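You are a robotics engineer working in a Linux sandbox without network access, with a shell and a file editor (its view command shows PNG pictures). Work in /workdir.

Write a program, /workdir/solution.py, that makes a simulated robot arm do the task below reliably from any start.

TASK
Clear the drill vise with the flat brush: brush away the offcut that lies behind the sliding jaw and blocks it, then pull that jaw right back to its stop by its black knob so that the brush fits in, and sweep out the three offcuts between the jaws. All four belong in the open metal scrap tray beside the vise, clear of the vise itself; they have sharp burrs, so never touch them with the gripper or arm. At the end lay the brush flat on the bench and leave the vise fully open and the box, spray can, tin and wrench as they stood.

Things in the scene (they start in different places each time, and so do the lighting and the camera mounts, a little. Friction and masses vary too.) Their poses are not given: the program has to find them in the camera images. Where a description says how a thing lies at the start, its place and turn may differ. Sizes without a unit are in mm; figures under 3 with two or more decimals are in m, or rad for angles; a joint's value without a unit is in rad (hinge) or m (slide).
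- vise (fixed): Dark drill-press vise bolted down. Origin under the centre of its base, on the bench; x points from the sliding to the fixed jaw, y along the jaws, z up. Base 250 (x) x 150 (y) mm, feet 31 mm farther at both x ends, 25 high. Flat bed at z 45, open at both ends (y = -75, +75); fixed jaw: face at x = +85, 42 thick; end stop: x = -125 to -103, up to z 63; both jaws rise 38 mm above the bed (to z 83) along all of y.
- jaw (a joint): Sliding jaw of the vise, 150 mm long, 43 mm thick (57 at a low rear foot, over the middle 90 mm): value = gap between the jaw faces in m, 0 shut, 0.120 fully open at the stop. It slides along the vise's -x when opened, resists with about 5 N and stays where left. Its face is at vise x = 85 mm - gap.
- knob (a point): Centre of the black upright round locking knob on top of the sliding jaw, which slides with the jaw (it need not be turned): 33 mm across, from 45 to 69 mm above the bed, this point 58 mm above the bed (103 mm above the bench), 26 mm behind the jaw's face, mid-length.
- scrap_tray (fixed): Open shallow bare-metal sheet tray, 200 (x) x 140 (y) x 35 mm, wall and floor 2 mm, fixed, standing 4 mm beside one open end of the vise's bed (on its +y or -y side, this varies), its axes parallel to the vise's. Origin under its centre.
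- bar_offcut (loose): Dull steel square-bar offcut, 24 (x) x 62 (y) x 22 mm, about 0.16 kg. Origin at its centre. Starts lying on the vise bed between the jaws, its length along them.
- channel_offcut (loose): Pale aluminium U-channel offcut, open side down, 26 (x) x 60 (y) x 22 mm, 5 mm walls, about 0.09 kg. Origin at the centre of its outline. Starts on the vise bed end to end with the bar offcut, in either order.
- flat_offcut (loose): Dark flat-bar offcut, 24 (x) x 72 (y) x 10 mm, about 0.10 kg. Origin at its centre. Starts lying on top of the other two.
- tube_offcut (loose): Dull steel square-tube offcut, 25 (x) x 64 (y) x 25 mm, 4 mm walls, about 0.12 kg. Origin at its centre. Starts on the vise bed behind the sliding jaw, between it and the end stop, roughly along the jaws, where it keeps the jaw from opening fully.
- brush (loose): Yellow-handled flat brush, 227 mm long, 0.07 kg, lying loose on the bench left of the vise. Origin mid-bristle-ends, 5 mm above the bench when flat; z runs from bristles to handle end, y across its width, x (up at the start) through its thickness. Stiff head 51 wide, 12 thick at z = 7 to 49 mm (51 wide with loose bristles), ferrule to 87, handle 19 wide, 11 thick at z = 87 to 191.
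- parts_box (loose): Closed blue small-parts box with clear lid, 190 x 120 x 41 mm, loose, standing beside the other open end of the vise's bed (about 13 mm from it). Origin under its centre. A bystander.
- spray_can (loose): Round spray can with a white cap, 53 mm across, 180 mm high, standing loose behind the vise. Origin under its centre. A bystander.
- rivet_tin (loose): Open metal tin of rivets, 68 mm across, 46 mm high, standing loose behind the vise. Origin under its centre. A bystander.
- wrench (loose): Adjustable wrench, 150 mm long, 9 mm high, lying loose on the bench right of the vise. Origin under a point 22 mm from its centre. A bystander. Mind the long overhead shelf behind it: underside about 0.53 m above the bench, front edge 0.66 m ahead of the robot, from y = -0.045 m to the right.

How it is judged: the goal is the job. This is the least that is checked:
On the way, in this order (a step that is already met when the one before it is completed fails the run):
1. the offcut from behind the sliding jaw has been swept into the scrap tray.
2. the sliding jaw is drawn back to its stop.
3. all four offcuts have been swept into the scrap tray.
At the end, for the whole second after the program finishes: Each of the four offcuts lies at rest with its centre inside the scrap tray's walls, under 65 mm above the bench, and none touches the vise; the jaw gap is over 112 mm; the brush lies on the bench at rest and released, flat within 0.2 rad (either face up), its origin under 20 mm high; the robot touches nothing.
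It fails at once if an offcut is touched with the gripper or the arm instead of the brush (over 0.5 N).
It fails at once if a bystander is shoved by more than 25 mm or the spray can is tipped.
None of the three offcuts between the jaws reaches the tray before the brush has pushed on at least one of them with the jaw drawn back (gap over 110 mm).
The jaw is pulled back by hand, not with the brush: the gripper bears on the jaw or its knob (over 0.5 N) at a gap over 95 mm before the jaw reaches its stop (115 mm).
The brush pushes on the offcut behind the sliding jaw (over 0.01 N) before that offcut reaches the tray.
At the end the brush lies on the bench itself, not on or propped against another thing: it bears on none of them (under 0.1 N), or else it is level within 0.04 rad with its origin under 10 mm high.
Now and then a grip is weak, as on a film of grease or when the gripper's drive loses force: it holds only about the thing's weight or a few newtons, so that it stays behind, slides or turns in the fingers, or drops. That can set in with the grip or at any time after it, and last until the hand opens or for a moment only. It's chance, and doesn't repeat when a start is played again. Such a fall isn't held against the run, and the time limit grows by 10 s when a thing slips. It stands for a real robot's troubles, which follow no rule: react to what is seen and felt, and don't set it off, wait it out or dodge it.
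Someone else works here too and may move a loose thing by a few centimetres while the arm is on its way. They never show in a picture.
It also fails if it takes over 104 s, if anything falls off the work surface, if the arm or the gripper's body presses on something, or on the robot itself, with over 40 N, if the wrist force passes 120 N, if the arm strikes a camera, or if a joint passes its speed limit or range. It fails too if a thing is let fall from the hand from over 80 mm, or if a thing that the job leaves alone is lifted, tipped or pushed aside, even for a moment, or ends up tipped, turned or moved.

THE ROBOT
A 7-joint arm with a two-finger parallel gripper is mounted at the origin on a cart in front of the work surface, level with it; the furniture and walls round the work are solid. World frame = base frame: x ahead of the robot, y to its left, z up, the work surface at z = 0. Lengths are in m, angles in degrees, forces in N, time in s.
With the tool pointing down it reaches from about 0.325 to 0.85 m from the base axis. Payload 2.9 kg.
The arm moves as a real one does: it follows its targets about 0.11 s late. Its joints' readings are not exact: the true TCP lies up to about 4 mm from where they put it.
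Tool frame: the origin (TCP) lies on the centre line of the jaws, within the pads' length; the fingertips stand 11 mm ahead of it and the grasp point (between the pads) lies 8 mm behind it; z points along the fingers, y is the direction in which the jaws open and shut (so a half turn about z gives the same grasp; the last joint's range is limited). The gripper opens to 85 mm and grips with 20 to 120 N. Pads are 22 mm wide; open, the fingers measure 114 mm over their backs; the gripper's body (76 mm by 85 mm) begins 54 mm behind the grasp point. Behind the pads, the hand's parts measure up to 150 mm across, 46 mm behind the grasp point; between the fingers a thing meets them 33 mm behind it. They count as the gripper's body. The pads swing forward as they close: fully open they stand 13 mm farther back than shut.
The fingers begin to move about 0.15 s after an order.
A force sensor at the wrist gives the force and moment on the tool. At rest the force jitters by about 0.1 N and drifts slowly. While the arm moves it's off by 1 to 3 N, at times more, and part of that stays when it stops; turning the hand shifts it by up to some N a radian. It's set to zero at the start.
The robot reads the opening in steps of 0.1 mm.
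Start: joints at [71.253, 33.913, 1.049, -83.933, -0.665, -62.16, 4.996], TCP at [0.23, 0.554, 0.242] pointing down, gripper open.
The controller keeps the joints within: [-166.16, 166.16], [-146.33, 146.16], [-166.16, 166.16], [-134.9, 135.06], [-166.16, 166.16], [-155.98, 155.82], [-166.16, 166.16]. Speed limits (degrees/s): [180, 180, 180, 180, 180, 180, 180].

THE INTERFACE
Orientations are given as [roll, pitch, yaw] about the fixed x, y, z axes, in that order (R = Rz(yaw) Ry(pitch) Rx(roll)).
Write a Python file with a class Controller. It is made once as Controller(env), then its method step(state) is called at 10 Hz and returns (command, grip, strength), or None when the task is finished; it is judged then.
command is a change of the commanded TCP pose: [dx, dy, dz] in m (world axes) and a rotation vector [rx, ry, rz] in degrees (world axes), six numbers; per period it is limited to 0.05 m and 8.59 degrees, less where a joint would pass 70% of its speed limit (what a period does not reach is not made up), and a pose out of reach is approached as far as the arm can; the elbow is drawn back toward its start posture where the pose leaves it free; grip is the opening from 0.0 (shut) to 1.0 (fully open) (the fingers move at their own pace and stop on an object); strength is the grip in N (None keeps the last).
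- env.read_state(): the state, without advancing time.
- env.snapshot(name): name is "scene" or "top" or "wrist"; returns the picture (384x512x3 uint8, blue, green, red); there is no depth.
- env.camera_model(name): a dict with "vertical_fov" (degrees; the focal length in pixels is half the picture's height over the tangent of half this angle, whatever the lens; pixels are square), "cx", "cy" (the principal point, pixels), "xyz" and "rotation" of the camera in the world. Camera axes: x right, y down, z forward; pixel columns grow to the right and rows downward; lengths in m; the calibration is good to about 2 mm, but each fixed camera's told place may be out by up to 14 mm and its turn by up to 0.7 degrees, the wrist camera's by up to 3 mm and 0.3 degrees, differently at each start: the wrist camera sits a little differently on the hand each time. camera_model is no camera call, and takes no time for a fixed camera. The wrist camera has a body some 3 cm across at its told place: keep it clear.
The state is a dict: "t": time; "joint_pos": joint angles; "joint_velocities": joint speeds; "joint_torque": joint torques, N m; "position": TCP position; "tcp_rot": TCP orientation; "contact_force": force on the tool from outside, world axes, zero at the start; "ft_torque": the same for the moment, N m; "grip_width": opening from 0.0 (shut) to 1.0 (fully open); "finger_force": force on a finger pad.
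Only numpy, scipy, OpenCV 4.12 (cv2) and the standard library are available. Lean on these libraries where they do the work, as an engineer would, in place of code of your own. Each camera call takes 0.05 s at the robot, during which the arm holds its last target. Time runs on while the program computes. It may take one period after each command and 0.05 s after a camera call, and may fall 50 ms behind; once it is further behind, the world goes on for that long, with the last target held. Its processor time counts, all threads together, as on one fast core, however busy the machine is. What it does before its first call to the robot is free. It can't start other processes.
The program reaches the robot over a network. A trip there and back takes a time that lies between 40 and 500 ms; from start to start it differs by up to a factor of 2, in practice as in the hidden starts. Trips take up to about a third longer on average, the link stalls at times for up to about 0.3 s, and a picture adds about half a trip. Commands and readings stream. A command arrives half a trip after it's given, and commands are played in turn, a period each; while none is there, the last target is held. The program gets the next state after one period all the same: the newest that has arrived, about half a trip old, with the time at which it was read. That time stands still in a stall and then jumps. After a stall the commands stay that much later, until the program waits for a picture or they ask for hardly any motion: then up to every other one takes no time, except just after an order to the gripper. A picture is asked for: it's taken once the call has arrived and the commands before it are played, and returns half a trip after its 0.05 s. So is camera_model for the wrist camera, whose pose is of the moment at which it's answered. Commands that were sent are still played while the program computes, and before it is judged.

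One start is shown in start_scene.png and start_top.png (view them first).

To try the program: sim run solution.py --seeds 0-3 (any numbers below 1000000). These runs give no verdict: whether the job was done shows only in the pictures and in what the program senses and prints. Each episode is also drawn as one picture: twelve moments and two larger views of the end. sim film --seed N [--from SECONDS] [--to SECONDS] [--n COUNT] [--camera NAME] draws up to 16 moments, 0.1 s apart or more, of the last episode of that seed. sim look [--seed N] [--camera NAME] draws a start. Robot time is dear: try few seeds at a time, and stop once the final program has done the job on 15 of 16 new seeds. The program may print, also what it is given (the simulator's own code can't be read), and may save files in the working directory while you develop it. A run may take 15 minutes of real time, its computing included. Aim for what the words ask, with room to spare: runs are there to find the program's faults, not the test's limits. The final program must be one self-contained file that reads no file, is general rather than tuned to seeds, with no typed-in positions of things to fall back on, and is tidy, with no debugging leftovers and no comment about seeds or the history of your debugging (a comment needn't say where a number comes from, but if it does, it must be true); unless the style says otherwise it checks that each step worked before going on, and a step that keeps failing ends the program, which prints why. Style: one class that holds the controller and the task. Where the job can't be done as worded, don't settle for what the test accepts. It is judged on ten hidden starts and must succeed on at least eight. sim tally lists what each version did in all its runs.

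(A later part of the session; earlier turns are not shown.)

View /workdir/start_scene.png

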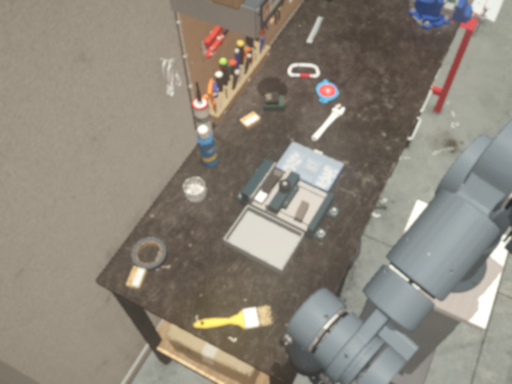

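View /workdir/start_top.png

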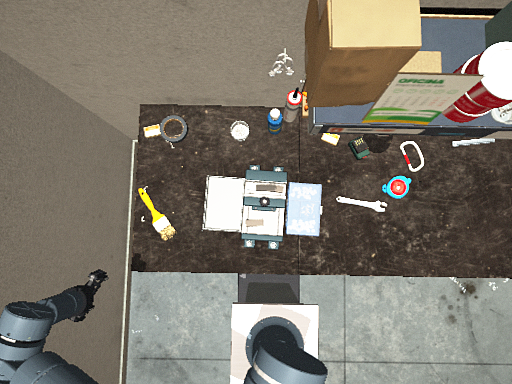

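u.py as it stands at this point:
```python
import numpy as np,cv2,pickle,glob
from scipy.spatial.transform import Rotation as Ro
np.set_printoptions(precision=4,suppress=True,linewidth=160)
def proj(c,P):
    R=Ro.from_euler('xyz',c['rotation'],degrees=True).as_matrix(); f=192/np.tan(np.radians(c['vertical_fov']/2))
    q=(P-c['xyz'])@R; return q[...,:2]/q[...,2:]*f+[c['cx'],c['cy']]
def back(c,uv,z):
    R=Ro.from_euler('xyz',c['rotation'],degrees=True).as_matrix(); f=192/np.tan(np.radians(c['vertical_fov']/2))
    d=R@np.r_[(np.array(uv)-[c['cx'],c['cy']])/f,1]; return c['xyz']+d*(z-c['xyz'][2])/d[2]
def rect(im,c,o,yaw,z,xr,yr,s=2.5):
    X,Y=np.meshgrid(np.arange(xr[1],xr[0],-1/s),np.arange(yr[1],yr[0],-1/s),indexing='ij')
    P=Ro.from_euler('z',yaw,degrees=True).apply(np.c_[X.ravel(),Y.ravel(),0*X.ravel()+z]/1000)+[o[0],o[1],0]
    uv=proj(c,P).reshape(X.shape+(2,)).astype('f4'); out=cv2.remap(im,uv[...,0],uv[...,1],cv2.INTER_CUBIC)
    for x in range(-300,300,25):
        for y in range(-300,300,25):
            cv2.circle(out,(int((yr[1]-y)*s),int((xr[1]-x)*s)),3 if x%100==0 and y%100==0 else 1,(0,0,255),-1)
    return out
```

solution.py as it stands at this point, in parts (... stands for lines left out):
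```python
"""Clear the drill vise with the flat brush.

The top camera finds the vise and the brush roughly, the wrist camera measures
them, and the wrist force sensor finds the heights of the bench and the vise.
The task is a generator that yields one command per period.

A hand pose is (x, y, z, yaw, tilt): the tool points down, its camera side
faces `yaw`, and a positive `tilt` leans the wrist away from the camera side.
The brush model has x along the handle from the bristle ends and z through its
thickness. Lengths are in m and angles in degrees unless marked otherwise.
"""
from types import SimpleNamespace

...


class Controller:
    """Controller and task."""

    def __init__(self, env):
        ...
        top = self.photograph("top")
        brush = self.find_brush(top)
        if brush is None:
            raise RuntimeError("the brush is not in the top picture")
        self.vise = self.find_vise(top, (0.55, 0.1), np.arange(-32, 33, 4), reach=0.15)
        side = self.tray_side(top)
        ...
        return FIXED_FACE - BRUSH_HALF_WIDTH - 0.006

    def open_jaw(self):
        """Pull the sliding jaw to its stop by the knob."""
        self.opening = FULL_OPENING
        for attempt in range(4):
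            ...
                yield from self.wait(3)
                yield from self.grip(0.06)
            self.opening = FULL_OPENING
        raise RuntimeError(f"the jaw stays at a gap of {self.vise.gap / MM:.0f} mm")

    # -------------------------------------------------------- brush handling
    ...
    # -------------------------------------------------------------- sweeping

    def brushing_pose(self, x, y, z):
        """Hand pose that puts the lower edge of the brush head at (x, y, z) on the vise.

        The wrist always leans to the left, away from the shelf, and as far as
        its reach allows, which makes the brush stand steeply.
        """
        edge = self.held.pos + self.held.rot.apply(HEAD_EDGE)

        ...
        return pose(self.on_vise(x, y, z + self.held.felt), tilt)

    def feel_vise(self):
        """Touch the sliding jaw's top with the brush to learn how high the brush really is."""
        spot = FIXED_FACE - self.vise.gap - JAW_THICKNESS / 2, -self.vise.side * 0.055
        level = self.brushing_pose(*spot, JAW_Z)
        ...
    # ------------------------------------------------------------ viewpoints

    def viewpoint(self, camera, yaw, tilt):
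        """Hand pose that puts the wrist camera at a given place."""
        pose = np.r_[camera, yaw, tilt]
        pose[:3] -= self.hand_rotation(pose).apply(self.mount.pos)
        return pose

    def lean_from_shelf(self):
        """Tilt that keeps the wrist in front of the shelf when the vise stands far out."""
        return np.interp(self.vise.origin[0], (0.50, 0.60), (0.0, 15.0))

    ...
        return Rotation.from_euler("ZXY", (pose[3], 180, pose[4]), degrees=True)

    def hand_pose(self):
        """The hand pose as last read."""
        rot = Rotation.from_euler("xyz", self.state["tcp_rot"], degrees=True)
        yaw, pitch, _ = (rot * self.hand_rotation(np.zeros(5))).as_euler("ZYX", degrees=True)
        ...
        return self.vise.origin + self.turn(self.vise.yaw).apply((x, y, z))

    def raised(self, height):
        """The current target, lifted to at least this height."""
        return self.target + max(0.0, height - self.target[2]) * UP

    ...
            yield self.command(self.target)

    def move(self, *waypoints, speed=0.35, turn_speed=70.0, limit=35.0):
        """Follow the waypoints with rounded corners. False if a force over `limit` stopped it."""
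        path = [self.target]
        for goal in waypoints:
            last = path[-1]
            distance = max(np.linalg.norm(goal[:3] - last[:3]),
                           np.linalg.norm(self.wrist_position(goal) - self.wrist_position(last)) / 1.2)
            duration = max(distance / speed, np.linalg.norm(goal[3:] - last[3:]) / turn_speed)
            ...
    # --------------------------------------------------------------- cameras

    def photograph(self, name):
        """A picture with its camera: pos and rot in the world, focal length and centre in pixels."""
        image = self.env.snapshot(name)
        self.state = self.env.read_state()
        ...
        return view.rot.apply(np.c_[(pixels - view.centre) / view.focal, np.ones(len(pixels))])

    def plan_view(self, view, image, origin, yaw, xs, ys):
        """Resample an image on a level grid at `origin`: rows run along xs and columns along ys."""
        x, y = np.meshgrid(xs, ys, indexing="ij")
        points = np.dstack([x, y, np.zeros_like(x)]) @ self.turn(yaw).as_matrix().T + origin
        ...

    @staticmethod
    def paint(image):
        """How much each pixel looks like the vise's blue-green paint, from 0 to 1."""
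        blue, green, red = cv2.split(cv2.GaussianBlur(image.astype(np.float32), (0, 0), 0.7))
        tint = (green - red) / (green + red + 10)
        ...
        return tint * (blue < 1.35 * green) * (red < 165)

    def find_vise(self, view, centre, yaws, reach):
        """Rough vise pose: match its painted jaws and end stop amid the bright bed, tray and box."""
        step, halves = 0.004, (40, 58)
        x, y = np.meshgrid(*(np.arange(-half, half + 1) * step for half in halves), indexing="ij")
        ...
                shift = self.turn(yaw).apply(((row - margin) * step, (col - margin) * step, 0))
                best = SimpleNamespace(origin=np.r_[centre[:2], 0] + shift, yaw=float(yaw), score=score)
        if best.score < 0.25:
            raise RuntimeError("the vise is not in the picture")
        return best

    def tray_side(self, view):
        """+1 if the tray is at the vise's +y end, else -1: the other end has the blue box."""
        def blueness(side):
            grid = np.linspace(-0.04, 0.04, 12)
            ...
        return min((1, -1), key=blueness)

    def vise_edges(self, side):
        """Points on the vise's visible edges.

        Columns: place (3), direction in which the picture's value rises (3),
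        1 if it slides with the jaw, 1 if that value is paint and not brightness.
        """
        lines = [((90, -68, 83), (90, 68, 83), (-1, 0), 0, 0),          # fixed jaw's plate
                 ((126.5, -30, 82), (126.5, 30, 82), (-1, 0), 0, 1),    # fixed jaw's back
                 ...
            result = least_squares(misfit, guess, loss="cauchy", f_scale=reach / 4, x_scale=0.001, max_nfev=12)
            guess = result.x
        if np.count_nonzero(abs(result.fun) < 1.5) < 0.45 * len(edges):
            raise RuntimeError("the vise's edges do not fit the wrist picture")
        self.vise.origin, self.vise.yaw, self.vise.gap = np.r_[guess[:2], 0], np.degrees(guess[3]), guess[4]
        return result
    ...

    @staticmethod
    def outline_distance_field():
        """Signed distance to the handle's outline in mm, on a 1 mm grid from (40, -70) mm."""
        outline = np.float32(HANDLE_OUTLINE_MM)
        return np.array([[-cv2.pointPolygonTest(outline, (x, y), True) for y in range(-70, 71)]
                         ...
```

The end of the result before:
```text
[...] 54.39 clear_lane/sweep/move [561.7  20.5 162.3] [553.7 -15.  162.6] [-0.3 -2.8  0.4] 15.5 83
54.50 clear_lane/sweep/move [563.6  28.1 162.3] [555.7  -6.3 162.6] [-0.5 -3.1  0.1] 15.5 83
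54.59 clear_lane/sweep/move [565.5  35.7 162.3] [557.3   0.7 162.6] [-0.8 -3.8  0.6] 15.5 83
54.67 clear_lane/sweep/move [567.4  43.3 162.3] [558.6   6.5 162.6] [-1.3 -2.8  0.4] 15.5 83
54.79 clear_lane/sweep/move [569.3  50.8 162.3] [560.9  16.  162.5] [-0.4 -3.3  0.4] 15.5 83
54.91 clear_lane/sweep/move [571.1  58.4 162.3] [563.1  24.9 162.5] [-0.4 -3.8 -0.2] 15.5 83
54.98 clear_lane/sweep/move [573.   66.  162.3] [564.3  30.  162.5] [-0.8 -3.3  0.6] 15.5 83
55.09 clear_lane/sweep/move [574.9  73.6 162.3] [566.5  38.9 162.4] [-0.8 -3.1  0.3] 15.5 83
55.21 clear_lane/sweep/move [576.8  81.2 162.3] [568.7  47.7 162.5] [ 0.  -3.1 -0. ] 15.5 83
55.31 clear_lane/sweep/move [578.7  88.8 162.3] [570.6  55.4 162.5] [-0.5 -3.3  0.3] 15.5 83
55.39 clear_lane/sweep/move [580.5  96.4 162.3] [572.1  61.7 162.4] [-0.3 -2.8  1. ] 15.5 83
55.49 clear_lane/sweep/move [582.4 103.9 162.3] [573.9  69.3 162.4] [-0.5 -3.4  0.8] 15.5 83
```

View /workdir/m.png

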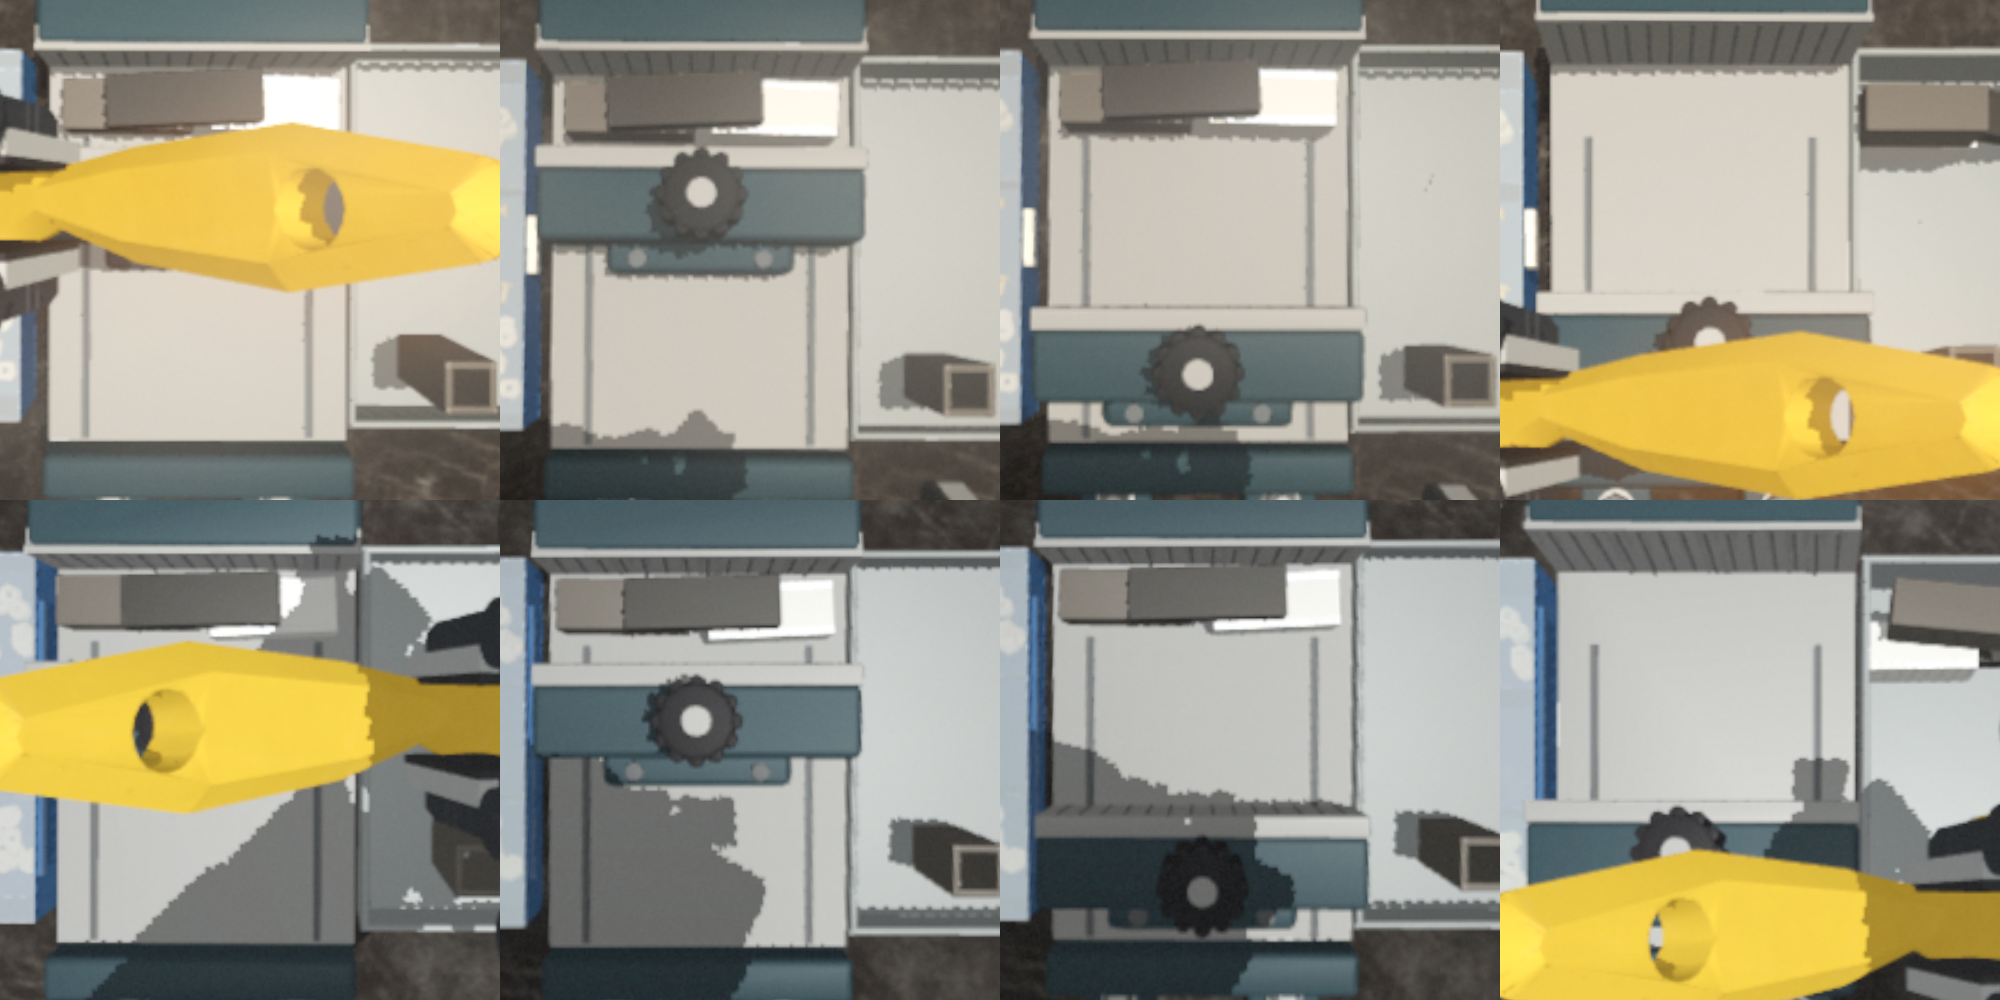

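```bash
cd /workdir; cat > solution.py <<'E'
"""Clear the drill vise with the flat brush.

The top camera finds the vise and the brush roughly, the wrist camera measures
them and checks each step, and the wrist force sensor finds the heights of the
bench and the vise. The task is a generator that yields one command per period.

A hand pose is (x, y, z, yaw, tilt): the tool points down, its camera side
faces `yaw`, and a positive `tilt` leans the wrist away from the camera side.
The brush model has x along the handle from the bristle ends and z through its
thickness. Lengths are in m and angles in degrees unless marked otherwise.
"""
from types import SimpleNamespace

import cv2
import numpy as np
from scipy.ndimage import map_coordinates
from scipy.optimize import least_squares
from scipy.spatial.transform import Rotation

cv2.setNumThreads(1)

MM = 0.001
PERIOD = 0.1
UP = np.array([0.0, 0.0, 1.0, 0.0, 0.0])

# Arm and gripper
START_TCP = (0.23, 0.554, 0.242)
WRIST_LENGTH = 0.348            # from the TCP back to the wrist's bending joint
WRIST_RADII = (0.38, 0.79)      # comfortable distances of that joint from the base axis
FULL_OPENING = 0.085
PAD_HALF_WIDTH = 0.011

# Vise, in its own frame
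BED_Z, JAW_Z, KNOB_Z = 0.045, 0.083, 0.103
BED_END, FIXED_FACE, STOP_FACE = 0.075, 0.085, -0.103
JAW_THICKNESS, JAW_FOOT, KNOB_BEHIND, FULL_GAP = 0.043, 0.057, 0.026, 0.120
VISE_EXTENT = (0.156, 0.075)    # half sizes of the vise with its feet
SIDES_EXTENT = (0.105, 0.219)   # half sizes of the strip that the tray and the box cover

# Brush, in the model frame
BRUSH_LENGTH, BRUSH_HALF_WIDTH, BRUSH_HALF_THICKNESS = 0.227, 0.0255, 0.0055
NECK = 0.126                            # where the handle is gripped
HEAD_EDGE = (0.007, -0.004, -0.005)     # middle of the stiff head's lower edge
HANDLE_OUTLINE_MM = [(83, 27), (87, 27), (102, 14.3), (128, 7.7), (160, 11.3), (195, 12.6),
                     (224, 6.5), (227, 0), (224, -5.7), (195, -12.6), (160, -11.9),
                     (129, -7.1), (103, -16.8), (90, -26.7), (86, -26.7)]
BEST_LEAN, LEAST_LEAN = 35.0, 20.0      # lean of the hand towards the handle's end, for sweeping
BRUSH_OPENING, BRUSH_GRIP = 0.038, 85.0


class Controller:
    """Controller and task."""

    def __init__(self, env):
        self.env = env
        self.state = None
        self.target = None          # last commanded hand pose
        self.start = None           # hand pose that leaves the top camera a free view
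        self.opening = FULL_OPENING
        self.strength = None
        self.mount = None           # wrist camera in the tool frame
        self.vise = None            # origin, yaw, gap and tray side
        self.brush = None           # where the brush should lie; None once it has been dropped
        self.home = None            # where the brush was first picked up
        self.bench_z = None         # height of the bench there, as the arm reads it
        self.held = None            # the brush in the tool frame while it is gripped
        self.handle_field = self.outline_distance_field()
        self.program = self.run()

    def step(self, state):
        self.state = state
        return next(self.program, None)

    # ------------------------------------------------------------------ task

    def run(self):
        self.start = self.target = np.r_[START_TCP, self.hand_pose()[3:]]
        try:
            yield from self.survey()
            yield from self.clear_lane(rear=True)
            yield from self.park_brush()
            yield from self.open_jaw()
            yield from self.clear_lane(rear=False)
            yield from self.park_brush()
            print("Done: the bed is clear, the vise is open and the brush lies on the bench.")
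        except RuntimeError as reason:
            print(f"Stopped: {reason}.")

    def survey(self):
        """Find the brush roughly and the vise exactly."""
        top = self.photograph("top")
        self.brush = self.find_brush(top)
        self.vise = self.find_vise(top, self.point_seen(top), np.arange(-32, 33, 4), reach=0.18)
        side = self.tray_side(top)
        yield from self.move(self.vise_viewpoint())
        view = yield from self.look()
        self.vise = self.find_vise(view, self.vise.origin, self.vise.yaw + np.arange(-4.5, 5, 1.5), reach=0.045)
        self.vise.side = side
        self.vise = self.measure_vise(view)

    def clear_lane(self, rear):
        """Sweep the bed behind the sliding jaw, or between the jaws, until it is seen to be empty."""
        low, high = self.lane_limits(rear)
        aim = (low + high) / 2 if rear else high
        margin, clearance = 0.006, 0.003
        for _ in range(6):
            if self.held is None:
                yield from self.pick_brush()
            if self.held.height_error is not None or (yield from self.feel_vise()):
                room = min(BRUSH_HALF_WIDTH + margin, (high - low) / 2)
                if not (yield from self.sweep(np.clip(aim, low + room, high - room), clearance)):
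                    margin += 0.004
                if not self.dropped():
                    left = yield from self.inspect(rear)
                    if not left:
                        return
                    aim, clearance = max(left), 0.002
            if not self.grip_holds():
                yield from self.lay_brush()
        raise RuntimeError("an offcut stays " + ("behind the sliding jaw" if rear else "between the jaws"))

    def lane_limits(self, rear):
        """Range of vise x that is free for the brush."""
        face = FIXED_FACE - self.vise.gap
        return (STOP_FACE, face - JAW_FOOT) if rear else (face, FIXED_FACE)

    def open_jaw(self):
        """Pull the sliding jaw to its stop by the knob."""
        pulls = 0
        while True:
            self.opening = FULL_OPENING
            yield from self.move(self.raised(0.17), self.vise_viewpoint())
            self.vise = self.measure_vise((yield from self.look()))
            if self.vise.gap > FULL_GAP - 0.003:
                return
            if pulls == 4:
                raise RuntimeError(f"the jaw stays at a gap of {self.vise.gap / MM:.0f} mm")
            yield from self.pull_knob()
            pulls += 1

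    def pull_knob(self):
        def knob_pose(gap):
            knob = self.on_vise(FIXED_FACE - gap - KNOB_BEHIND, 0, KNOB_Z)
            return np.r_[knob, self.vise.yaw, self.lean_from_shelf()]

        self.opening = 0.06
        yield from self.move(knob_pose(self.vise.gap) + 0.035 * UP)
        if not (yield from self.move(knob_pose(self.vise.gap), speed=0.1, limit=15)):
            return
        yield from self.grip(0.0, 30)
        if (yield from self.move(knob_pose(max(self.vise.gap, FULL_GAP - 0.004)), speed=0.08, limit=45)):
            yield from self.move(knob_pose(FULL_GAP + 0.006), speed=0.015, limit=15)
        yield from self.wait(2)
        yield from self.grip(0.06)

    # -------------------------------------------------------- brush handling

    def pick_brush(self):
        """Get the brush into the hand in a grasp fit for sweeping."""
        for _ in range(6):
            brush = yield from self.locate_brush()
            if (yield from self.grasp_brush(brush)) and brush.on_bench and self.held.lean > LEAST_LEAN - 1:
                return
            yield from self.lay_brush()
        raise RuntimeError("the brush cannot be picked up")

    def park_brush(self):
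        """Leave the brush lying flat on the bench."""
        for _ in range(4):
            yield from self.lay_brush()
            brush = yield from self.locate_brush()
            if brush.on_bench:
                return
            yield from self.grasp_brush(brush)
        raise RuntimeError("the brush does not come to lie flat on the bench")

    def locate_brush(self):
        """Measure the pose of the loose brush, wherever it lies."""
        self.opening = FULL_OPENING
        for _ in range(4):
            if self.brush is None:
                yield from self.move(self.raised(0.24), self.start)
                self.brush = self.find_brush(self.photograph("top"))
                if self.brush is None:
                    raise RuntimeError("the brush is not in the top picture")
            viewpoint = self.brush_viewpoint(self.brush)
            yield from self.travel(viewpoint)
            views = [(yield from self.look())]
            self.brush = self.measure_brush(views)
            if self.brush is not None and not self.brush.on_bench:
                yield from self.move(viewpoint + (0, 0.08, 0, 0, 0))
                views.append((yield from self.look()))
                self.brush = self.measure_brush(views)
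            if self.brush is not None and self.brush.misfit < 1.5:
                return self.brush
        raise RuntimeError("the brush cannot be measured")

    def grasp_brush(self, brush):
        """Grip the brush at its neck and lift it a little. True if it came along unchanged."""
        grasp = self.grasp_pose(brush)
        self.opening = BRUSH_OPENING
        yield from self.move(grasp + 0.05 * UP, grasp + 0.016 * UP, speed=0.25, limit=15)
        if self.brush_has_moved((yield from self.look()), brush):
            return False
        if self.home is None:
            contact = yield from self.feel(grasp + 0.004 * UP, 0.011)
            if contact is None or contact > grasp[2] + 0.006:
                return False
            self.home, self.bench_z = brush, contact - grasp[2]
        yield from self.move(grasp + (self.bench_z + 0.003) * UP, speed=0.04, limit=8)
        yield from self.grip(0.0, BRUSH_GRIP)
        outline = self.handle_mask((yield from self.look(0)))
        hand = self.hand_pose()
        to_tool = self.hand_rotation(hand).inv()
        self.held = SimpleNamespace(
            pos=to_tool.apply(brush.pos + (0, 0, self.bench_z) - hand[:3]), rot=to_tool * brush.rot,
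            face=brush.face, lean=-grasp[4] - brush.rot.as_euler("ZYX", degrees=True)[1],
            outline=outline, height_error=None, slipped=False)
        yield from self.move(self.target + 0.05 * UP)
        yield from self.look(1)
        return self.grip_holds()

    def lay_brush(self):
        """Put the brush, if held, back where it first lay. The bench levels one that has turned."""
        if self.held is None:
            yield from self.move(self.target + 0.05 * UP)
            return
        slipped, self.held.slipped = self.held.slipped, True
        place = self.grasp_pose(self.home)
        tilt = np.clip(-self.held.lean, place[4], 20)
        place += (0, 0, self.pad_drop(tilt) - self.pad_drop(place[4]) + self.bench_z + 0.0035, 0, tilt - place[4])
        yield from self.travel(place + (0.06 if slipped else 0.02) * UP)
        yield from self.move(place, speed=0.05, limit=25)
        yield from self.wait(1)
        self.brush = None if self.dropped() and self.target[2] > 0.1 else self.home
        self.held = None
        yield from self.grip(BRUSH_OPENING)
        yield from self.move(self.target + 0.04 * UP)

    def dropped(self):
        return self.held is not None and self.state["grip_width"] * FULL_OPENING < 0.008

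    def grip_holds(self):
        """False once the brush has been dropped, felt to be loose or seen to shift."""
        if self.dropped() or self.state["finger_force"] < 0.4 * BRUSH_GRIP:
            self.held.slipped = True
        return not self.held.slipped

    def grasp_pose(self, brush):
        """Hand pose at the brush's neck, the pads' lowest corners level with its underside.

        The hand leans as far as the arm's inner reach and the things around allow.
        """
        neck = brush.pos + brush.rot.apply((NECK, 0, 0))
        yaw = (brush.rot.as_euler("ZYX", degrees=True)[0] + 150) % 360 - 150
        knuckles = neck + self.turn(yaw).apply([(0.03, 0.055, 0), (0.03, -0.055, 0)])
        camera = neck + self.turn(yaw).apply((0.13, 0, 0))
        at_home = self.home is None or np.linalg.norm(brush.pos - self.home.pos) < 0.06
        least = LEAST_LEAN if at_home else 0.0
        lean = BEST_LEAN
        if any(self.over(knuckle, SIDES_EXTENT, 0.008) for knuckle in knuckles):
            lean = LEAST_LEAN
        if self.over(camera, VISE_EXTENT, 0.03) or self.over(neck, VISE_EXTENT, 0.05) or not brush.on_bench:
            lean = least
        while lean > least and self.wrist_radius(np.r_[neck, yaw, -lean]) < WRIST_RADII[0]:
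            lean -= 2.5
        return np.r_[neck, yaw, -lean] + (self.pad_drop(lean) - BRUSH_HALF_THICKNESS) * UP

    @staticmethod
    def pad_drop(tilt):
        """How far the lowest pad corner lies under the TCP at the opening used for the brush."""
        angle = np.radians(abs(tilt))
        return 0.0083 * np.cos(angle) + PAD_HALF_WIDTH * np.sin(angle)

    # -------------------------------------------------------------- sweeping

    def brushing_pose(self, x, y, z):
        """Hand pose that puts the lower edge of the brush head at (x, y, z) on the vise.

        The wrist always leans to the left, away from the shelf, and as far as
        its reach allows, which makes the brush stand steeply.
        """
        edge = self.held.pos + self.held.rot.apply(np.multiply(HEAD_EDGE, (1, self.held.face, 1)))

        def pose(point, tilt):
            result = np.r_[point, self.vise.yaw - 90, tilt]
            result[:3] -= self.hand_rotation(result).apply(edge)
            return result

        farthest = self.on_vise(0.055, 0.125, BED_Z)
        for tilt in np.arange(38.0, 19.0, -2.0):
            if self.wrist_radius(pose(farthest, tilt)) < WRIST_RADII[1]:
                break
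        return pose(self.on_vise(x, y, z + (self.held.height_error or 0.0)), tilt)

    def feel_vise(self):
        """Touch the sliding jaw's top with the brush to learn how high the brush really is."""
        level = self.brushing_pose(FIXED_FACE - self.vise.gap - JAW_THICKNESS / 2, -self.vise.side * 0.055, JAW_Z)
        yield from self.move(self.raised(0.15), level + 0.06 * UP, level + 0.012 * UP)
        yield from self.look()
        if not self.grip_holds():
            return False
        contact = yield from self.feel(level + 0.004 * UP, 0.014)
        if contact is None:
            self.held.slipped = True
            return False
        self.held.height_error = contact - level[2]
        return True

    def sweep(self, x, clearance):
        """One stroke along the jaws, from over the box to over the tray. False if it was blocked."""
        def at(along, z):
            return self.brushing_pose(x, self.vise.side * along, z)

        z, above = BED_Z + clearance, JAW_Z + 0.016
        # The arm sags for a moment when its joints reverse, so the stroke begins with a ramp.
        ramp_start, ramp_end, end = -BED_END - 0.06, -BED_END - 0.015, BED_END + 0.04
        yield from self.move(self.raised(at(0, above)[2]), at(ramp_start, above), at(ramp_start, z + 0.012), speed=0.2)
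        yield from self.move(at(ramp_end, z), at(end, z), speed=0.08, limit=15)
        reached = self.vise.side * self.turn(-self.vise.yaw).apply(self.state["position"] - at(0, z)[:3])[1]
        yield from self.wait(1)
        yield from self.move(self.target + 0.085 * UP, speed=0.2)
        return reached > 0 or self.held.slipped

    def inspect(self, rear):
        """Look at a lane past the brush's handle; return the vise x of each offcut still in it."""
        camera = self.on_vise(0.025 if rear else -0.085, 0.035 + 0.02 * self.vise.side, 0.37)
        yield from self.move(self.viewpoint(camera, self.vise.yaw - 90, 15))
        return self.leftovers((yield from self.look()), rear)

    # ------------------------------------------------------------ viewpoints

    def viewpoint(self, camera, yaw, tilt):
        """Hand pose that puts the wrist camera at a given place."""
        pose = np.r_[camera, yaw, tilt]
        pose[:3] -= self.hand_rotation(pose).apply(self.mount.pos)
        return pose

    def lean_from_shelf(self):
        """Tilt that keeps the wrist in front of the shelf when the vise stands far out."""
        return np.interp(self.vise.origin[0], (0.50, 0.60), (0.0, 15.0))

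    def vise_viewpoint(self):
        tilt = self.lean_from_shelf()
        return self.viewpoint(self.on_vise(0.025 - 0.0053 * tilt, 0, 0.39), self.vise.yaw, tilt)

    def brush_viewpoint(self, brush):
        handle = brush.pos + brush.rot.apply((0.15, 0, 0))
        if self.over(handle, SIDES_EXTENT, 0.0) or self.over(handle, VISE_EXTENT, 0.0):
            return self.vise_viewpoint()
        yaw = np.clip(self.grasp_pose(brush)[3], -100, 170)
        return self.viewpoint(np.r_[handle[:2], 0.29] + self.turn(yaw).apply((0.05, 0, 0)), yaw, -5)

    # -------------------------------------------------------------- geometry

    @staticmethod
    def turn(yaw):
        return Rotation.from_euler("z", yaw, degrees=True)

    @staticmethod
    def hand_rotation(pose):
        return Rotation.from_euler("ZXY", (pose[3], 180, pose[4]), degrees=True)

    def hand_pose(self):
        """The hand pose as last read."""
        rot = Rotation.from_euler("xyz", self.state["tcp_rot"], degrees=True)
        yaw, pitch, _ = (rot * self.hand_rotation(np.zeros(5))).as_euler("ZYX", degrees=True)
        if self.target is not None:
            yaw += 360 * round((self.target[3] - yaw) / 360)
        return np.r_[self.state["position"], yaw, -pitch]

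    def wrist_position(self, pose):
        return pose[:3] - self.hand_rotation(pose).apply((0, 0, WRIST_LENGTH))

    def wrist_radius(self, pose):
        return np.hypot(*self.wrist_position(pose)[:2])

    def on_vise(self, x, y, z):
        return self.vise.origin + self.turn(self.vise.yaw).apply((x, y, z))

    def over(self, point, extent, margin):
        """Whether a point lies over a rectangle centred on the vise."""
        local = self.turn(-self.vise.yaw).apply(point - self.vise.origin)
        return bool(np.all(abs(local[:2]) < np.add(extent, margin)))

    def raised(self, height):
        """The current target, lifted to at least this height."""
        return self.target + max(0.0, height - self.target[2]) * UP

    # ---------------------------------------------------------------- motion

    def command(self, pose):
        rotation = self.hand_rotation(pose) * self.hand_rotation(self.target).inv()
        change = np.r_[pose[:3] - self.target[:3], rotation.as_rotvec(degrees=True)]
        self.target = pose
        return change, self.opening / FULL_OPENING, self.strength

    def wait(self, periods):
        for _ in range(periods):
            yield self.command(self.target)

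    def move(self, *waypoints, speed=0.35, turn_speed=70.0, limit=None):
        """Follow the waypoints with rounded corners.

        Returns False early if the force changes by more than `limit` newtons
        or if a grip on the brush that was good fails.
        """
        path = [self.target]
        for goal in waypoints:
            last = path[-1]
            distance = max(np.linalg.norm(goal[:3] - last[:3]),
                           np.linalg.norm(self.wrist_position(goal) - self.wrist_position(last)) / 1.2)
            duration = max(distance / speed, np.linalg.norm(goal[3:] - last[3:]) / turn_speed)
            path.extend(np.linspace(last, goal, int(np.ceil(duration / PERIOD)) + 1)[1:])
        kernel = np.array([1, 2, 3, 2, 1]) / 9 if speed > 0.1 else np.ones(2) / 2
        pad = len(kernel) - 1
        path = np.array([path[0]] * (pad - 1) + path + [path[-1]] * pad)
        rest = np.array(self.state["contact_force"])
        watching = self.held is not None and not self.held.slipped
        for i in range(len(path) - pad):
            if limit is not None and np.linalg.norm(self.state["contact_force"] - rest) > limit:
                yield self.command(kernel @ path[max(i - 4, 0):][:pad + 1])
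                return False
            if watching and not self.grip_holds():
                return False
            yield self.command(kernel @ path[i:i + pad + 1])
        return True

    def travel(self, goal):
        """Move to a pose; if it is not close by, pass high over whatever stands between."""
        if np.linalg.norm(goal[:2] - self.target[:2]) < 0.1 and abs(goal[3] - self.target[3]) < 45:
            yield from self.move(goal)
            return
        low_start = self.held is None or not self.over(self.target[:3], SIDES_EXTENT, 0.05)
        yield from self.move(self.raised(0.17 if low_start else 0.24), goal + max(0.0, 0.15 - goal[2]) * UP, goal)

    def feel(self, start, depth):
        """Creep down from `start` and back off again; return the TCP height at the touch, or None."""
        rest = self.state["contact_force"][2]
        heights = np.r_[np.arange(self.target[2], start[2], -0.003)[1:],
                        np.arange(start[2], start[2] - depth, -0.0008), [start[2] - depth] * 6]
        for height in heights:
            yield self.command(np.r_[start[:2], height, start[3:]])
            if self.state["contact_force"][2] - rest > 3.0:
                break
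        else:
            return None
        contact = self.state["position"][2] + 0.0003
        for _ in range(8):
            yield self.command(np.r_[start[:2], contact + 0.008, start[3:]])
            if self.state["position"][2] > contact + MM:
                break
        return contact

    def grip(self, opening, strength=None):
        """Move the fingers and wait until they have arrived or stopped on something."""
        self.opening, self.strength = opening, strength or self.strength
        before = last = self.state["grip_width"]
        for _ in range(15):
            yield self.command(self.target)
            width = self.state["grip_width"]
            arrived = opening > 0 and abs(width * FULL_OPENING - opening) < 0.006
            if arrived or (abs(width - before) > 0.15 and abs(width - last) < 0.01):
                return
            last = width

    # --------------------------------------------------------------- cameras

    def photograph(self, name):
        """A picture with its camera: pos and rot in the world, focal length and centre in pixels."""
        image = self.env.snapshot(name)
        self.state = self.env.read_state()
        tcp = np.array(self.state["position"])
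        tool = Rotation.from_euler("xyz", self.state["tcp_rot"], degrees=True)
        if self.mount is None:
            self.mount = self.camera("wrist", len(image))
            self.mount.pos = tool.inv().apply(self.mount.pos - tcp)
            self.mount.rot = tool.inv() * self.mount.rot
        if name == "wrist":
            return SimpleNamespace(image=image, pos=tcp + tool.apply(self.mount.pos), rot=tool * self.mount.rot,
                                   focal=self.mount.focal, centre=self.mount.centre)
        return SimpleNamespace(image=image, **vars(self.camera(name, len(image))))

    def camera(self, name, rows):
        model = self.env.camera_model(name)
        return SimpleNamespace(pos=np.array(model["xyz"]), centre=np.array([model["cx"], model["cy"]]),
                               rot=Rotation.from_euler("xyz", model["rotation"], degrees=True),
                               focal=rows / 2 / np.tan(np.radians(model["vertical_fov"] / 2)))

    def look(self, settle=3):
        """Let the arm come to rest and take a wrist picture; note if the held brush has shifted."""
        yield from self.wait(settle)
        view = self.photograph("wrist")
        if settle > 1 and np.linalg.norm(self.state["position"] - self.target[:3]) > 0.01:
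            # The arm lags, or it has lost part of a motion: catch up with where it really is.
            yield from self.wait(6)
            view = self.photograph("wrist")
            if np.linalg.norm(self.state["position"] - self.target[:3]) > 0.006:
                self.target = self.hand_pose()
        if self.held is not None and self.brush_shift(view) > 0.1:
            self.held.slipped = True
        return view

    @staticmethod
    def project(view, points):
        local = (points - view.pos) @ view.rot.as_matrix()
        return local[..., :2] / local[..., 2:] * view.focal + view.centre

    @staticmethod
    def rays(view, pixels):
        return view.rot.apply(np.c_[(pixels - view.centre) / view.focal, np.ones(len(pixels))])

    @staticmethod
    def point_seen(view):
        """Where the camera's axis meets the bench."""
        axis = view.rot.apply((0, 0, 1))
        return view.pos - axis * view.pos[2] / axis[2]

    def plan_view(self, view, image, origin, yaw, xs, ys):
        """Resample an image on a level grid at `origin`: rows run along xs and columns along ys."""
        x, y = np.meshgrid(xs, ys, indexing="ij")
        points = np.dstack([x, y, np.zeros_like(x)]) @ self.turn(yaw).as_matrix().T + origin
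        return cv2.remap(image, self.project(view, points).astype(np.float32), None, cv2.INTER_LINEAR)

    # -------------------------------------------------------- seeing the vise

    @staticmethod
    def paint(image):
        """How much each pixel looks like the vise's blue-green paint, from 0 to 1."""
        blue, green, red = cv2.split(cv2.GaussianBlur(image.astype(np.float32), (0, 0), 0.7))
        tint = (green - red) / (green + red + 10)
        tint = np.clip((tint - np.median(tint) - 0.02) / 0.1, 0, 1)
        return tint * (blue < 1.35 * green) * (red < 165)

    def find_vise(self, view, centre, yaws, reach):
        """Rough vise pose: match its painted jaws and end stop amid the bright bed, tray and box."""
        step, halves = 0.004, (40, 58)
        x, y = np.meshgrid(*(np.arange(-half, half + 1) * step for half in halves), indexing="ij")
        painted = (abs(y) < BED_END) & ((abs(x - 0.108) < 0.019) | (abs(x + 0.114) < 0.011) | (abs(x - 0.012) < 0.016))
        bright = (abs(x) < 0.098) & (abs(y) < 0.208) & ~painted
        template = np.dstack([painted, 0.5 * bright]).astype(np.float32)
        grey = cv2.cvtColor(view.image, cv2.COLOR_BGR2GRAY).astype(np.float32)
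        features = np.dstack([self.paint(view.image), np.minimum(grey / 250, 0.7)])
        margin = int(reach / step)
        xs, ys = (np.arange(-half - margin, half + margin + 1) * step for half in halves)
        matches = []
        for yaw in yaws:
            plan = self.plan_view(view, features, np.r_[centre[:2], JAW_Z - 0.005], yaw, xs, ys)
            _, score, _, (col, row) = cv2.minMaxLoc(cv2.matchTemplate(plan, template, cv2.TM_CCOEFF_NORMED))
            matches.append((score, float(yaw), (row - margin) * step, (col - margin) * step))
        score, yaw, *shift = max(matches)
        if score < 0.35:
            raise RuntimeError("the vise is not in the picture")
        return SimpleNamespace(origin=np.r_[centre[:2], 0] + self.turn(yaw).apply((*shift, 0)), yaw=yaw)

    def tray_side(self, view):
        """+1 if the tray is at the vise's +y end, else -1: the other end has the blue box."""
        def blueness(side):
            grid = np.linspace(-0.04, 0.04, 12)
            patch = self.plan_view(view, view.image, self.on_vise(0, side * 0.15, 0.04), self.vise.yaw, grid, grid)
            return patch[..., 0].mean() - patch[..., 2].mean()
        return min((1, -1), key=blueness)

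    @staticmethod
    def vise_edges(side):
        """Points on the vise's visible edges.

        Columns: place (3), direction in which the picture's value rises (3),
        1 if it slides with the jaw, 1 if that value is paint and not brightness.
        """
        lines_mm = [((90, -68, 83), (90, 68, 83), (-1, 0), 0, 0),                       # fixed jaw's plate
                    ((126.5, -30, 82), (126.5, 30, 82), (-1, 0), 0, 1),                 # fixed jaw's back
                    ((-103, -68, 45), (-103, 68, 45), (1, 0), 0, 0),                    # foot of the end stop
                    ((-100, -side * 75, 45), (80, -side * 75, 45), (0, side), 0, 0),    # bed's end at the box
                    ((-100, side * 100, 35), (-100, side * 210, 35), (1, 0), 0, 0),     # tray's rim
                    ((100, side * 100, 35), (100, side * 210, 35), (-1, 0), 0, 0),
                    ((-90, side * 219, 35), (90, side * 219, 35), (0, -side), 0, 0)]
        for end in (1, -1):
            lines_mm += [((95, end * 74.5, 82), (122, end * 74.5, 82), (0, -end), 0, 1),    # jaws' ends
                         ((47, end * 74.5, 82), (72, end * 74.5, 82), (0, -end), 1, 1),
                         ((75, end * 28, 83), (75, end * 68, 83), (1, 0), 1, 0)]            # sliding jaw's plate
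        return np.array([(*point * MM, *rise, 0, slides, painted) for a, b, rise, slides, painted in lines_mm
                         for point in np.linspace(a, b, 14)])

    def fit_vise(self, view, gap):
        """Fit (x, y, z, yaw in rad, gap) to the edges in a wrist picture; also the share of edges matched."""
        paint = self.paint(view.image)
        grey = np.log(cv2.cvtColor(view.image, cv2.COLOR_BGR2GRAY).astype(np.float32) + 10)
        edges = self.vise_edges(self.vise.side)
        fit = np.r_[self.vise.origin, np.radians(self.vise.yaw), gap]

        def pixels(p, nudge=0.0):
            local = edges[:, :3] + nudge * edges[:, 3:6] - np.outer(edges[:, 6], (p[4], 0, 0))
            return self.project(view, self.turn(np.degrees(p[3])).apply(local) + p[:3])

        for reach in (8, 5, 3):
            points = pixels(fit)
            normals = pixels(fit, MM) - points
            normals /= np.linalg.norm(normals, axis=1, keepdims=True)
            offsets = np.arange(-reach - 1, reach + 1.1, 0.25)
            samples = (points[:, None] + offsets[:, None] * normals[:, None]).T[::-1]
            profiles = np.where(edges[:, 7], map_coordinates(paint, samples, order=1, mode="nearest"),
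                                map_coordinates(grey, samples, order=1, mode="nearest"))
            rise = profiles[8:] - profiles[:-8]
            found = points + offsets[4:-4][rise.argmax(axis=0), None] * normals
            seen = rise.max(axis=0) > 0.25

            def misfit(p):
                return np.r_[((pixels(p) - found) * normals).sum(axis=1)[seen], p[2] / 0.002, (p[4] - gap) / 0.01]

            result = least_squares(misfit, fit, loss="cauchy", f_scale=reach / 4, x_scale=MM, max_nfev=12)
            fit = result.x
        return fit, np.count_nonzero(abs(result.fun) < 1.5) / len(edges)

    def measure_vise(self, view):
        """The vise's pose and gap from a wrist picture with nothing in the way."""
        gaps = np.arange(0.02, FULL_GAP + JAW_THICKNESS + 0.004, MM)
        band = self.plan_view(view, self.paint(view.image), self.on_vise(0, 0, JAW_Z), self.vise.yaw,
                              FIXED_FACE - gaps, np.r_[-68:-50:2, 52:70:2] * MM).mean(axis=1)
        jaw_profile = np.r_[[-1.0] * 10, [1.0] * 33]        # bare plate, then paint, in steps of 1 mm
        fit, matched = self.fit_vise(view, gaps[np.correlate(band, jaw_profile, "valid").argmax()])
        if matched < 0.4:
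            raise RuntimeError("the vise's edges do not fit the wrist picture")
        return SimpleNamespace(origin=np.r_[fit[:2], 0], yaw=np.degrees(fit[3]), gap=fit[4], side=self.vise.side)

    def leftovers(self, view, rear):
        return []

    # ------------------------------------------------------- seeing the brush

    @staticmethod
    def outline_distance_field():
        """Signed distance to the handle's outline in mm, on a 1 mm grid from (40, -70) mm."""
        outline = np.float32(HANDLE_OUTLINE_MM)
        return np.array([[-cv2.pointPolygonTest(outline, (x, y), True) for y in range(-70, 71)]
                         for x in range(40, 281)])

    @staticmethod
    def yellow_outlines(image):
        """Outlines of the yellow patches in a picture, largest first."""
        blue, green, red = cv2.split(image.astype(np.int16))
        mask = (green - blue > 65) & (blue < 0.55 * green) & (green > 0.7 * red) & (red > 0.9 * green)
        contours, _ = cv2.findContours(mask.astype(np.uint8), cv2.RETR_EXTERNAL, cv2.CHAIN_APPROX_NONE)
        return sorted((c[:, 0] for c in contours if cv2.contourArea(c) > 60), key=cv2.contourArea, reverse=True)

    def handle_mask(self, view):
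        mask = np.zeros(view.image.shape[:2], np.uint8)
        return cv2.fillPoly(mask, self.yellow_outlines(view.image)[:1], 1)

    def brush_shift(self, view):
        """Share of the held handle's silhouette that has changed since it was gripped."""
        changed = self.handle_mask(view) != self.held.outline
        return np.count_nonzero(changed) / max(np.count_nonzero(self.held.outline), 1)

    def find_brush(self, view, height=BRUSH_HALF_THICKNESS):
        """Rough pose, and outline in the picture, of a brush lying level at this height; or None."""
        for outline in self.yellow_outlines(view.image):
            rays = self.rays(view, outline)
            points = view.pos + rays * (height - view.pos[2]) / rays[:, 2:]
            middle = points.mean(axis=0)
            axes = np.linalg.svd(points - middle, full_matrices=False)[2]
            along, across = axes[:2] @ (points - middle).T
            if not (0.09 < np.ptp(along) < 0.23 and 0.025 < np.ptp(across) < 0.09):
                continue
            widths = np.ptp(across[along < along.min() + 0.03]), np.ptp(across[along > along.max() - 0.03])
            if max(widths) < 1.25 * min(widths):
                continue
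            axis = axes[0] if widths[0] > widths[1] else -axes[0]
            centre = middle + axes[0] * (along.min() + along.max()) / 2
            return SimpleNamespace(pos=centre - 0.156 * axis, on_bench=True, outline=outline,
                                   rot=self.turn(np.degrees(np.arctan2(axis[1], axis[0]))))
        return None

    def fit_brush(self, sightings, guess, face, free):
        """Fit the handle to (view, outline) pairs, either flat on the bench or `free` in space."""
        def pose(p):
            x, y, yaw, z, pitch, roll = p if free else (*p, BRUSH_HALF_THICKNESS / MM, 0, 0)
            rot = Rotation.from_euler("ZYX", (yaw, pitch, roll), degrees=True)
            return np.array([x, y, z]) * MM - rot.apply((NECK, 0, 0)), rot

        def distances_mm(p):
            pos, rot = pose(p)
            parts = []
            for eye, rays in bundles:
                eye, rays = rot.inv().apply(eye - pos), rot.inv().apply(rays)
                points = (eye - rays * eye[2] / rays[:, 2:])[:, :2] * (1, face) / MM
                parts.append(map_coordinates(self.handle_field, (points - (40, -70)).T, order=1, mode="nearest"))
            return np.concatenate(parts)

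        bundles = [(view.pos, self.rays(view, outline[::3])) for view, outline in sightings]
        x, y, z = (guess.pos + guess.rot.apply((NECK, 0, 0))) / MM
        start = [x, y, guess.rot.as_euler("ZYX", degrees=True)[0], z, 0.0, 0.0]
        result = least_squares(distances_mm, start[:6 if free else 3], loss="soft_l1", max_nfev=25)
        pos, rot = pose(result.x)
        return SimpleNamespace(pos=pos, rot=rot, face=face, misfit=np.abs(result.fun).mean())

    def measure_brush(self, views):
        """The brush's pose: flat on the bench from one picture, or anywhere from two. None if unseen."""
        rough = [self.find_brush(view) for view in views]
        if any(brush is None for brush in rough):
            return None
        sightings = [(view, brush.outline) for view, brush in zip(views, rough)]
        free = len(views) > 1
        guesses = [self.find_brush(views[0], height) for height in (0.02, 0.08)] if free else rough
        faces = (1,) if self.home is None else (1, -1)
        fits = [self.fit_brush(sightings, guess, face, free) for guess in guesses if guess for face in faces]
        brush = min(fits, key=lambda fit: fit.misfit, default=None)
        if brush is None or not free:
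            return brush and SimpleNamespace(on_bench=brush.misfit < 0.7, **vars(brush))
        ends = brush.pos + brush.rot.apply([(0.08, 0, 0), (BRUSH_LENGTH, 0, 0)])
        if np.all(ends[:, 2] < 0.016):
            return SimpleNamespace(on_bench=True, **vars(self.fit_brush(sightings[:1], brush, brush.face, False)))
        return SimpleNamespace(on_bench=False, **vars(brush))

    def brush_has_moved(self, view, brush):
        """Whether the handle, seen from just above the grasp, is away from where it was measured."""
        along = np.linspace(NECK + 0.005, 0.205, 12)
        cols, rows = self.project(view, brush.pos + brush.rot.apply(np.outer(along, (1, 0, 0)))).T
        covered = map_coordinates(self.handle_mask(view), (rows, cols), order=0, mode="nearest")
        outlines = self.yellow_outlines(view.image)
        if not (outlines and covered.all()):
            return True
        if not brush.on_bench:
            return False
        again = self.fit_brush([(view, outlines[0])], brush, brush.face, False)
        shift = brush.rot.inv().apply(again.pos + again.rot.apply((NECK, 0, 0)) - brush.pos) - (NECK, 0, 0)
        return abs(shift[0]) > 0.012 or abs(shift[1]) > 0.005
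E
cat > t2.py <<'E'
from u import *
import solution as S, time, sys
from types import SimpleNamespace as NS
C=S.Controller(None)
for k in sys.argv[1:]:
    log,vs=pickle.load(open(sorted(glob.glob('d/run*'))[int(k)],'rb'))
    print(C.point_seen(vs[0]['view']))
    C.home=1
    b=C.measure_brush([vs[2]['view']]);print(b.pos,b.face,b.misfit,b.on_bench,[C.fit_brush([(vs[2]['view'],C.find_brush(vs[2]['view']).outline)],b,f,False).misfit for f in (1,-1)])
    v=vs[3]['view'];a=C.fit_brush([(v,C.yellow_outlines(v.image)[0])],b,1,False);print(C.brush_has_moved(v,b),b.rot.inv().apply(a.pos+a.rot.apply((.126,0,0))-b.pos)-(.126,0,0),a.misfit)
    t=time.process_time();c=C.measure_brush([vs[2]['view'],vs[10]['view']]);print(c.pos,c.on_bench,c.misfit,time.process_time()-t)
    C.held=NS(outline=C.handle_mask(vs[4]['view']));print([round(C.brush_shift(vs[i]['view']),3) for i in (5,6,7,12,13,14,15)])
    for i in (1,7,8,9,15,6,14):
        C.vise=vs[i]['vise'] if i>1 else vs[2]['vise'];f,m=C.fit_vise(vs[i]['view'],C.vise.gap if i!=9 else .12);print(i,Ro.from_euler('z',-C.vise.yaw,degrees=True).apply(f[:3]-C.vise.origin),np.degrees(f[3])-C.vise.yaw,f[4],m)
E
python3 t2.py -2 -1
```

```text
[0.5649 0.0888 0.    ]
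[0.3414 0.3794 0.0055] 1 0.43901266033342007 True [np.float64(0.4390126600632228), np.float64(0.6481546930596742)]
False [-0.0013 -0.0003  0.    ] 1.1014974313215096
[ 0.342   0.3803 -0.0025] False 0.8762484298249481 0.2584587380000001
[np.float64(0.009), np.float64(0.028), np.float64(0.123), np.float64(0.022), np.float64(0.026), np.float64(0.042), np.float64(0.146)]
1 [-0.      0.0002 -0.003 ] -0.02134215228506875 0.04223526917654286 0.9285714285714286
7 [ 0.0015  0.001  -0.0038] -0.023034309553670695 0.03940698098070448 0.5714285714285714
8 [-0.0023 -0.     -0.0057] -0.29672362082840564 0.04208184118037028 0.8956043956043956
9 [ 0.0017  0.0014 -0.0023] -0.08581906249790272 0.11945911409410363 0.9010989010989011
15 [ 0.0026 -0.0004 -0.0023] 0.20651756340934035 0.11927888552741431 0.6098901098901099
6 [ 0.0007 -0.0004 -0.0049] 0.025460797493785492 0.041945811210957064 0.5494505494505495
14 [ 0.0018 -0.0018 -0.0039] 0.23969321160599577 0.11948234696471464 0.5769230769230769
[0.6097 0.0961 0.    ]
[0.4029 0.3569 0.0055] 1 0.46719036853971874 True [np.float64(0.46719037148053344), np.float64(0.7062492387569964)]
False [-0.0011 -0.0027  0.    ] 1.622418968989617
[0.4029 0.3569 0.0055] True 0.4671903805814938 0.18649099199999997
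[np.float64(0.011), np.float64(0.017), np.float64(0.062), np.float64(0.053), np.float64(0.056), np.float64(0.058), np.float64(0.139)]
1 [ 0.      0.     -0.0024] -0.0004699030593293685 0.047237090813962664 0.9505494505494505
7 [-0.0001  0.0028 -0.0032] 0.1350426276403649 0.047234376709795224 0.5054945054945055
8 [-0.0018 -0.0014 -0.0043] -0.03792736641420191 0.04720055015205638 0.945054945054945
9 [ 0.0026  0.0008 -0.0009] -0.003730094769464287 0.11967268283707787 0.9395604395604396
15 [-0.0003  0.0025 -0.0039] 0.07411287148688395 0.12026984337547164 0.7362637362637363
6 [ 0.0104 -0.0013  0.0012] 1.244483077092303 0.059010219301134884 0.09340659340659341
14 [-0.0029  0.0018 -0.0002] -0.22005102392506615 0.11750995713793583 0.15384615384615385
```

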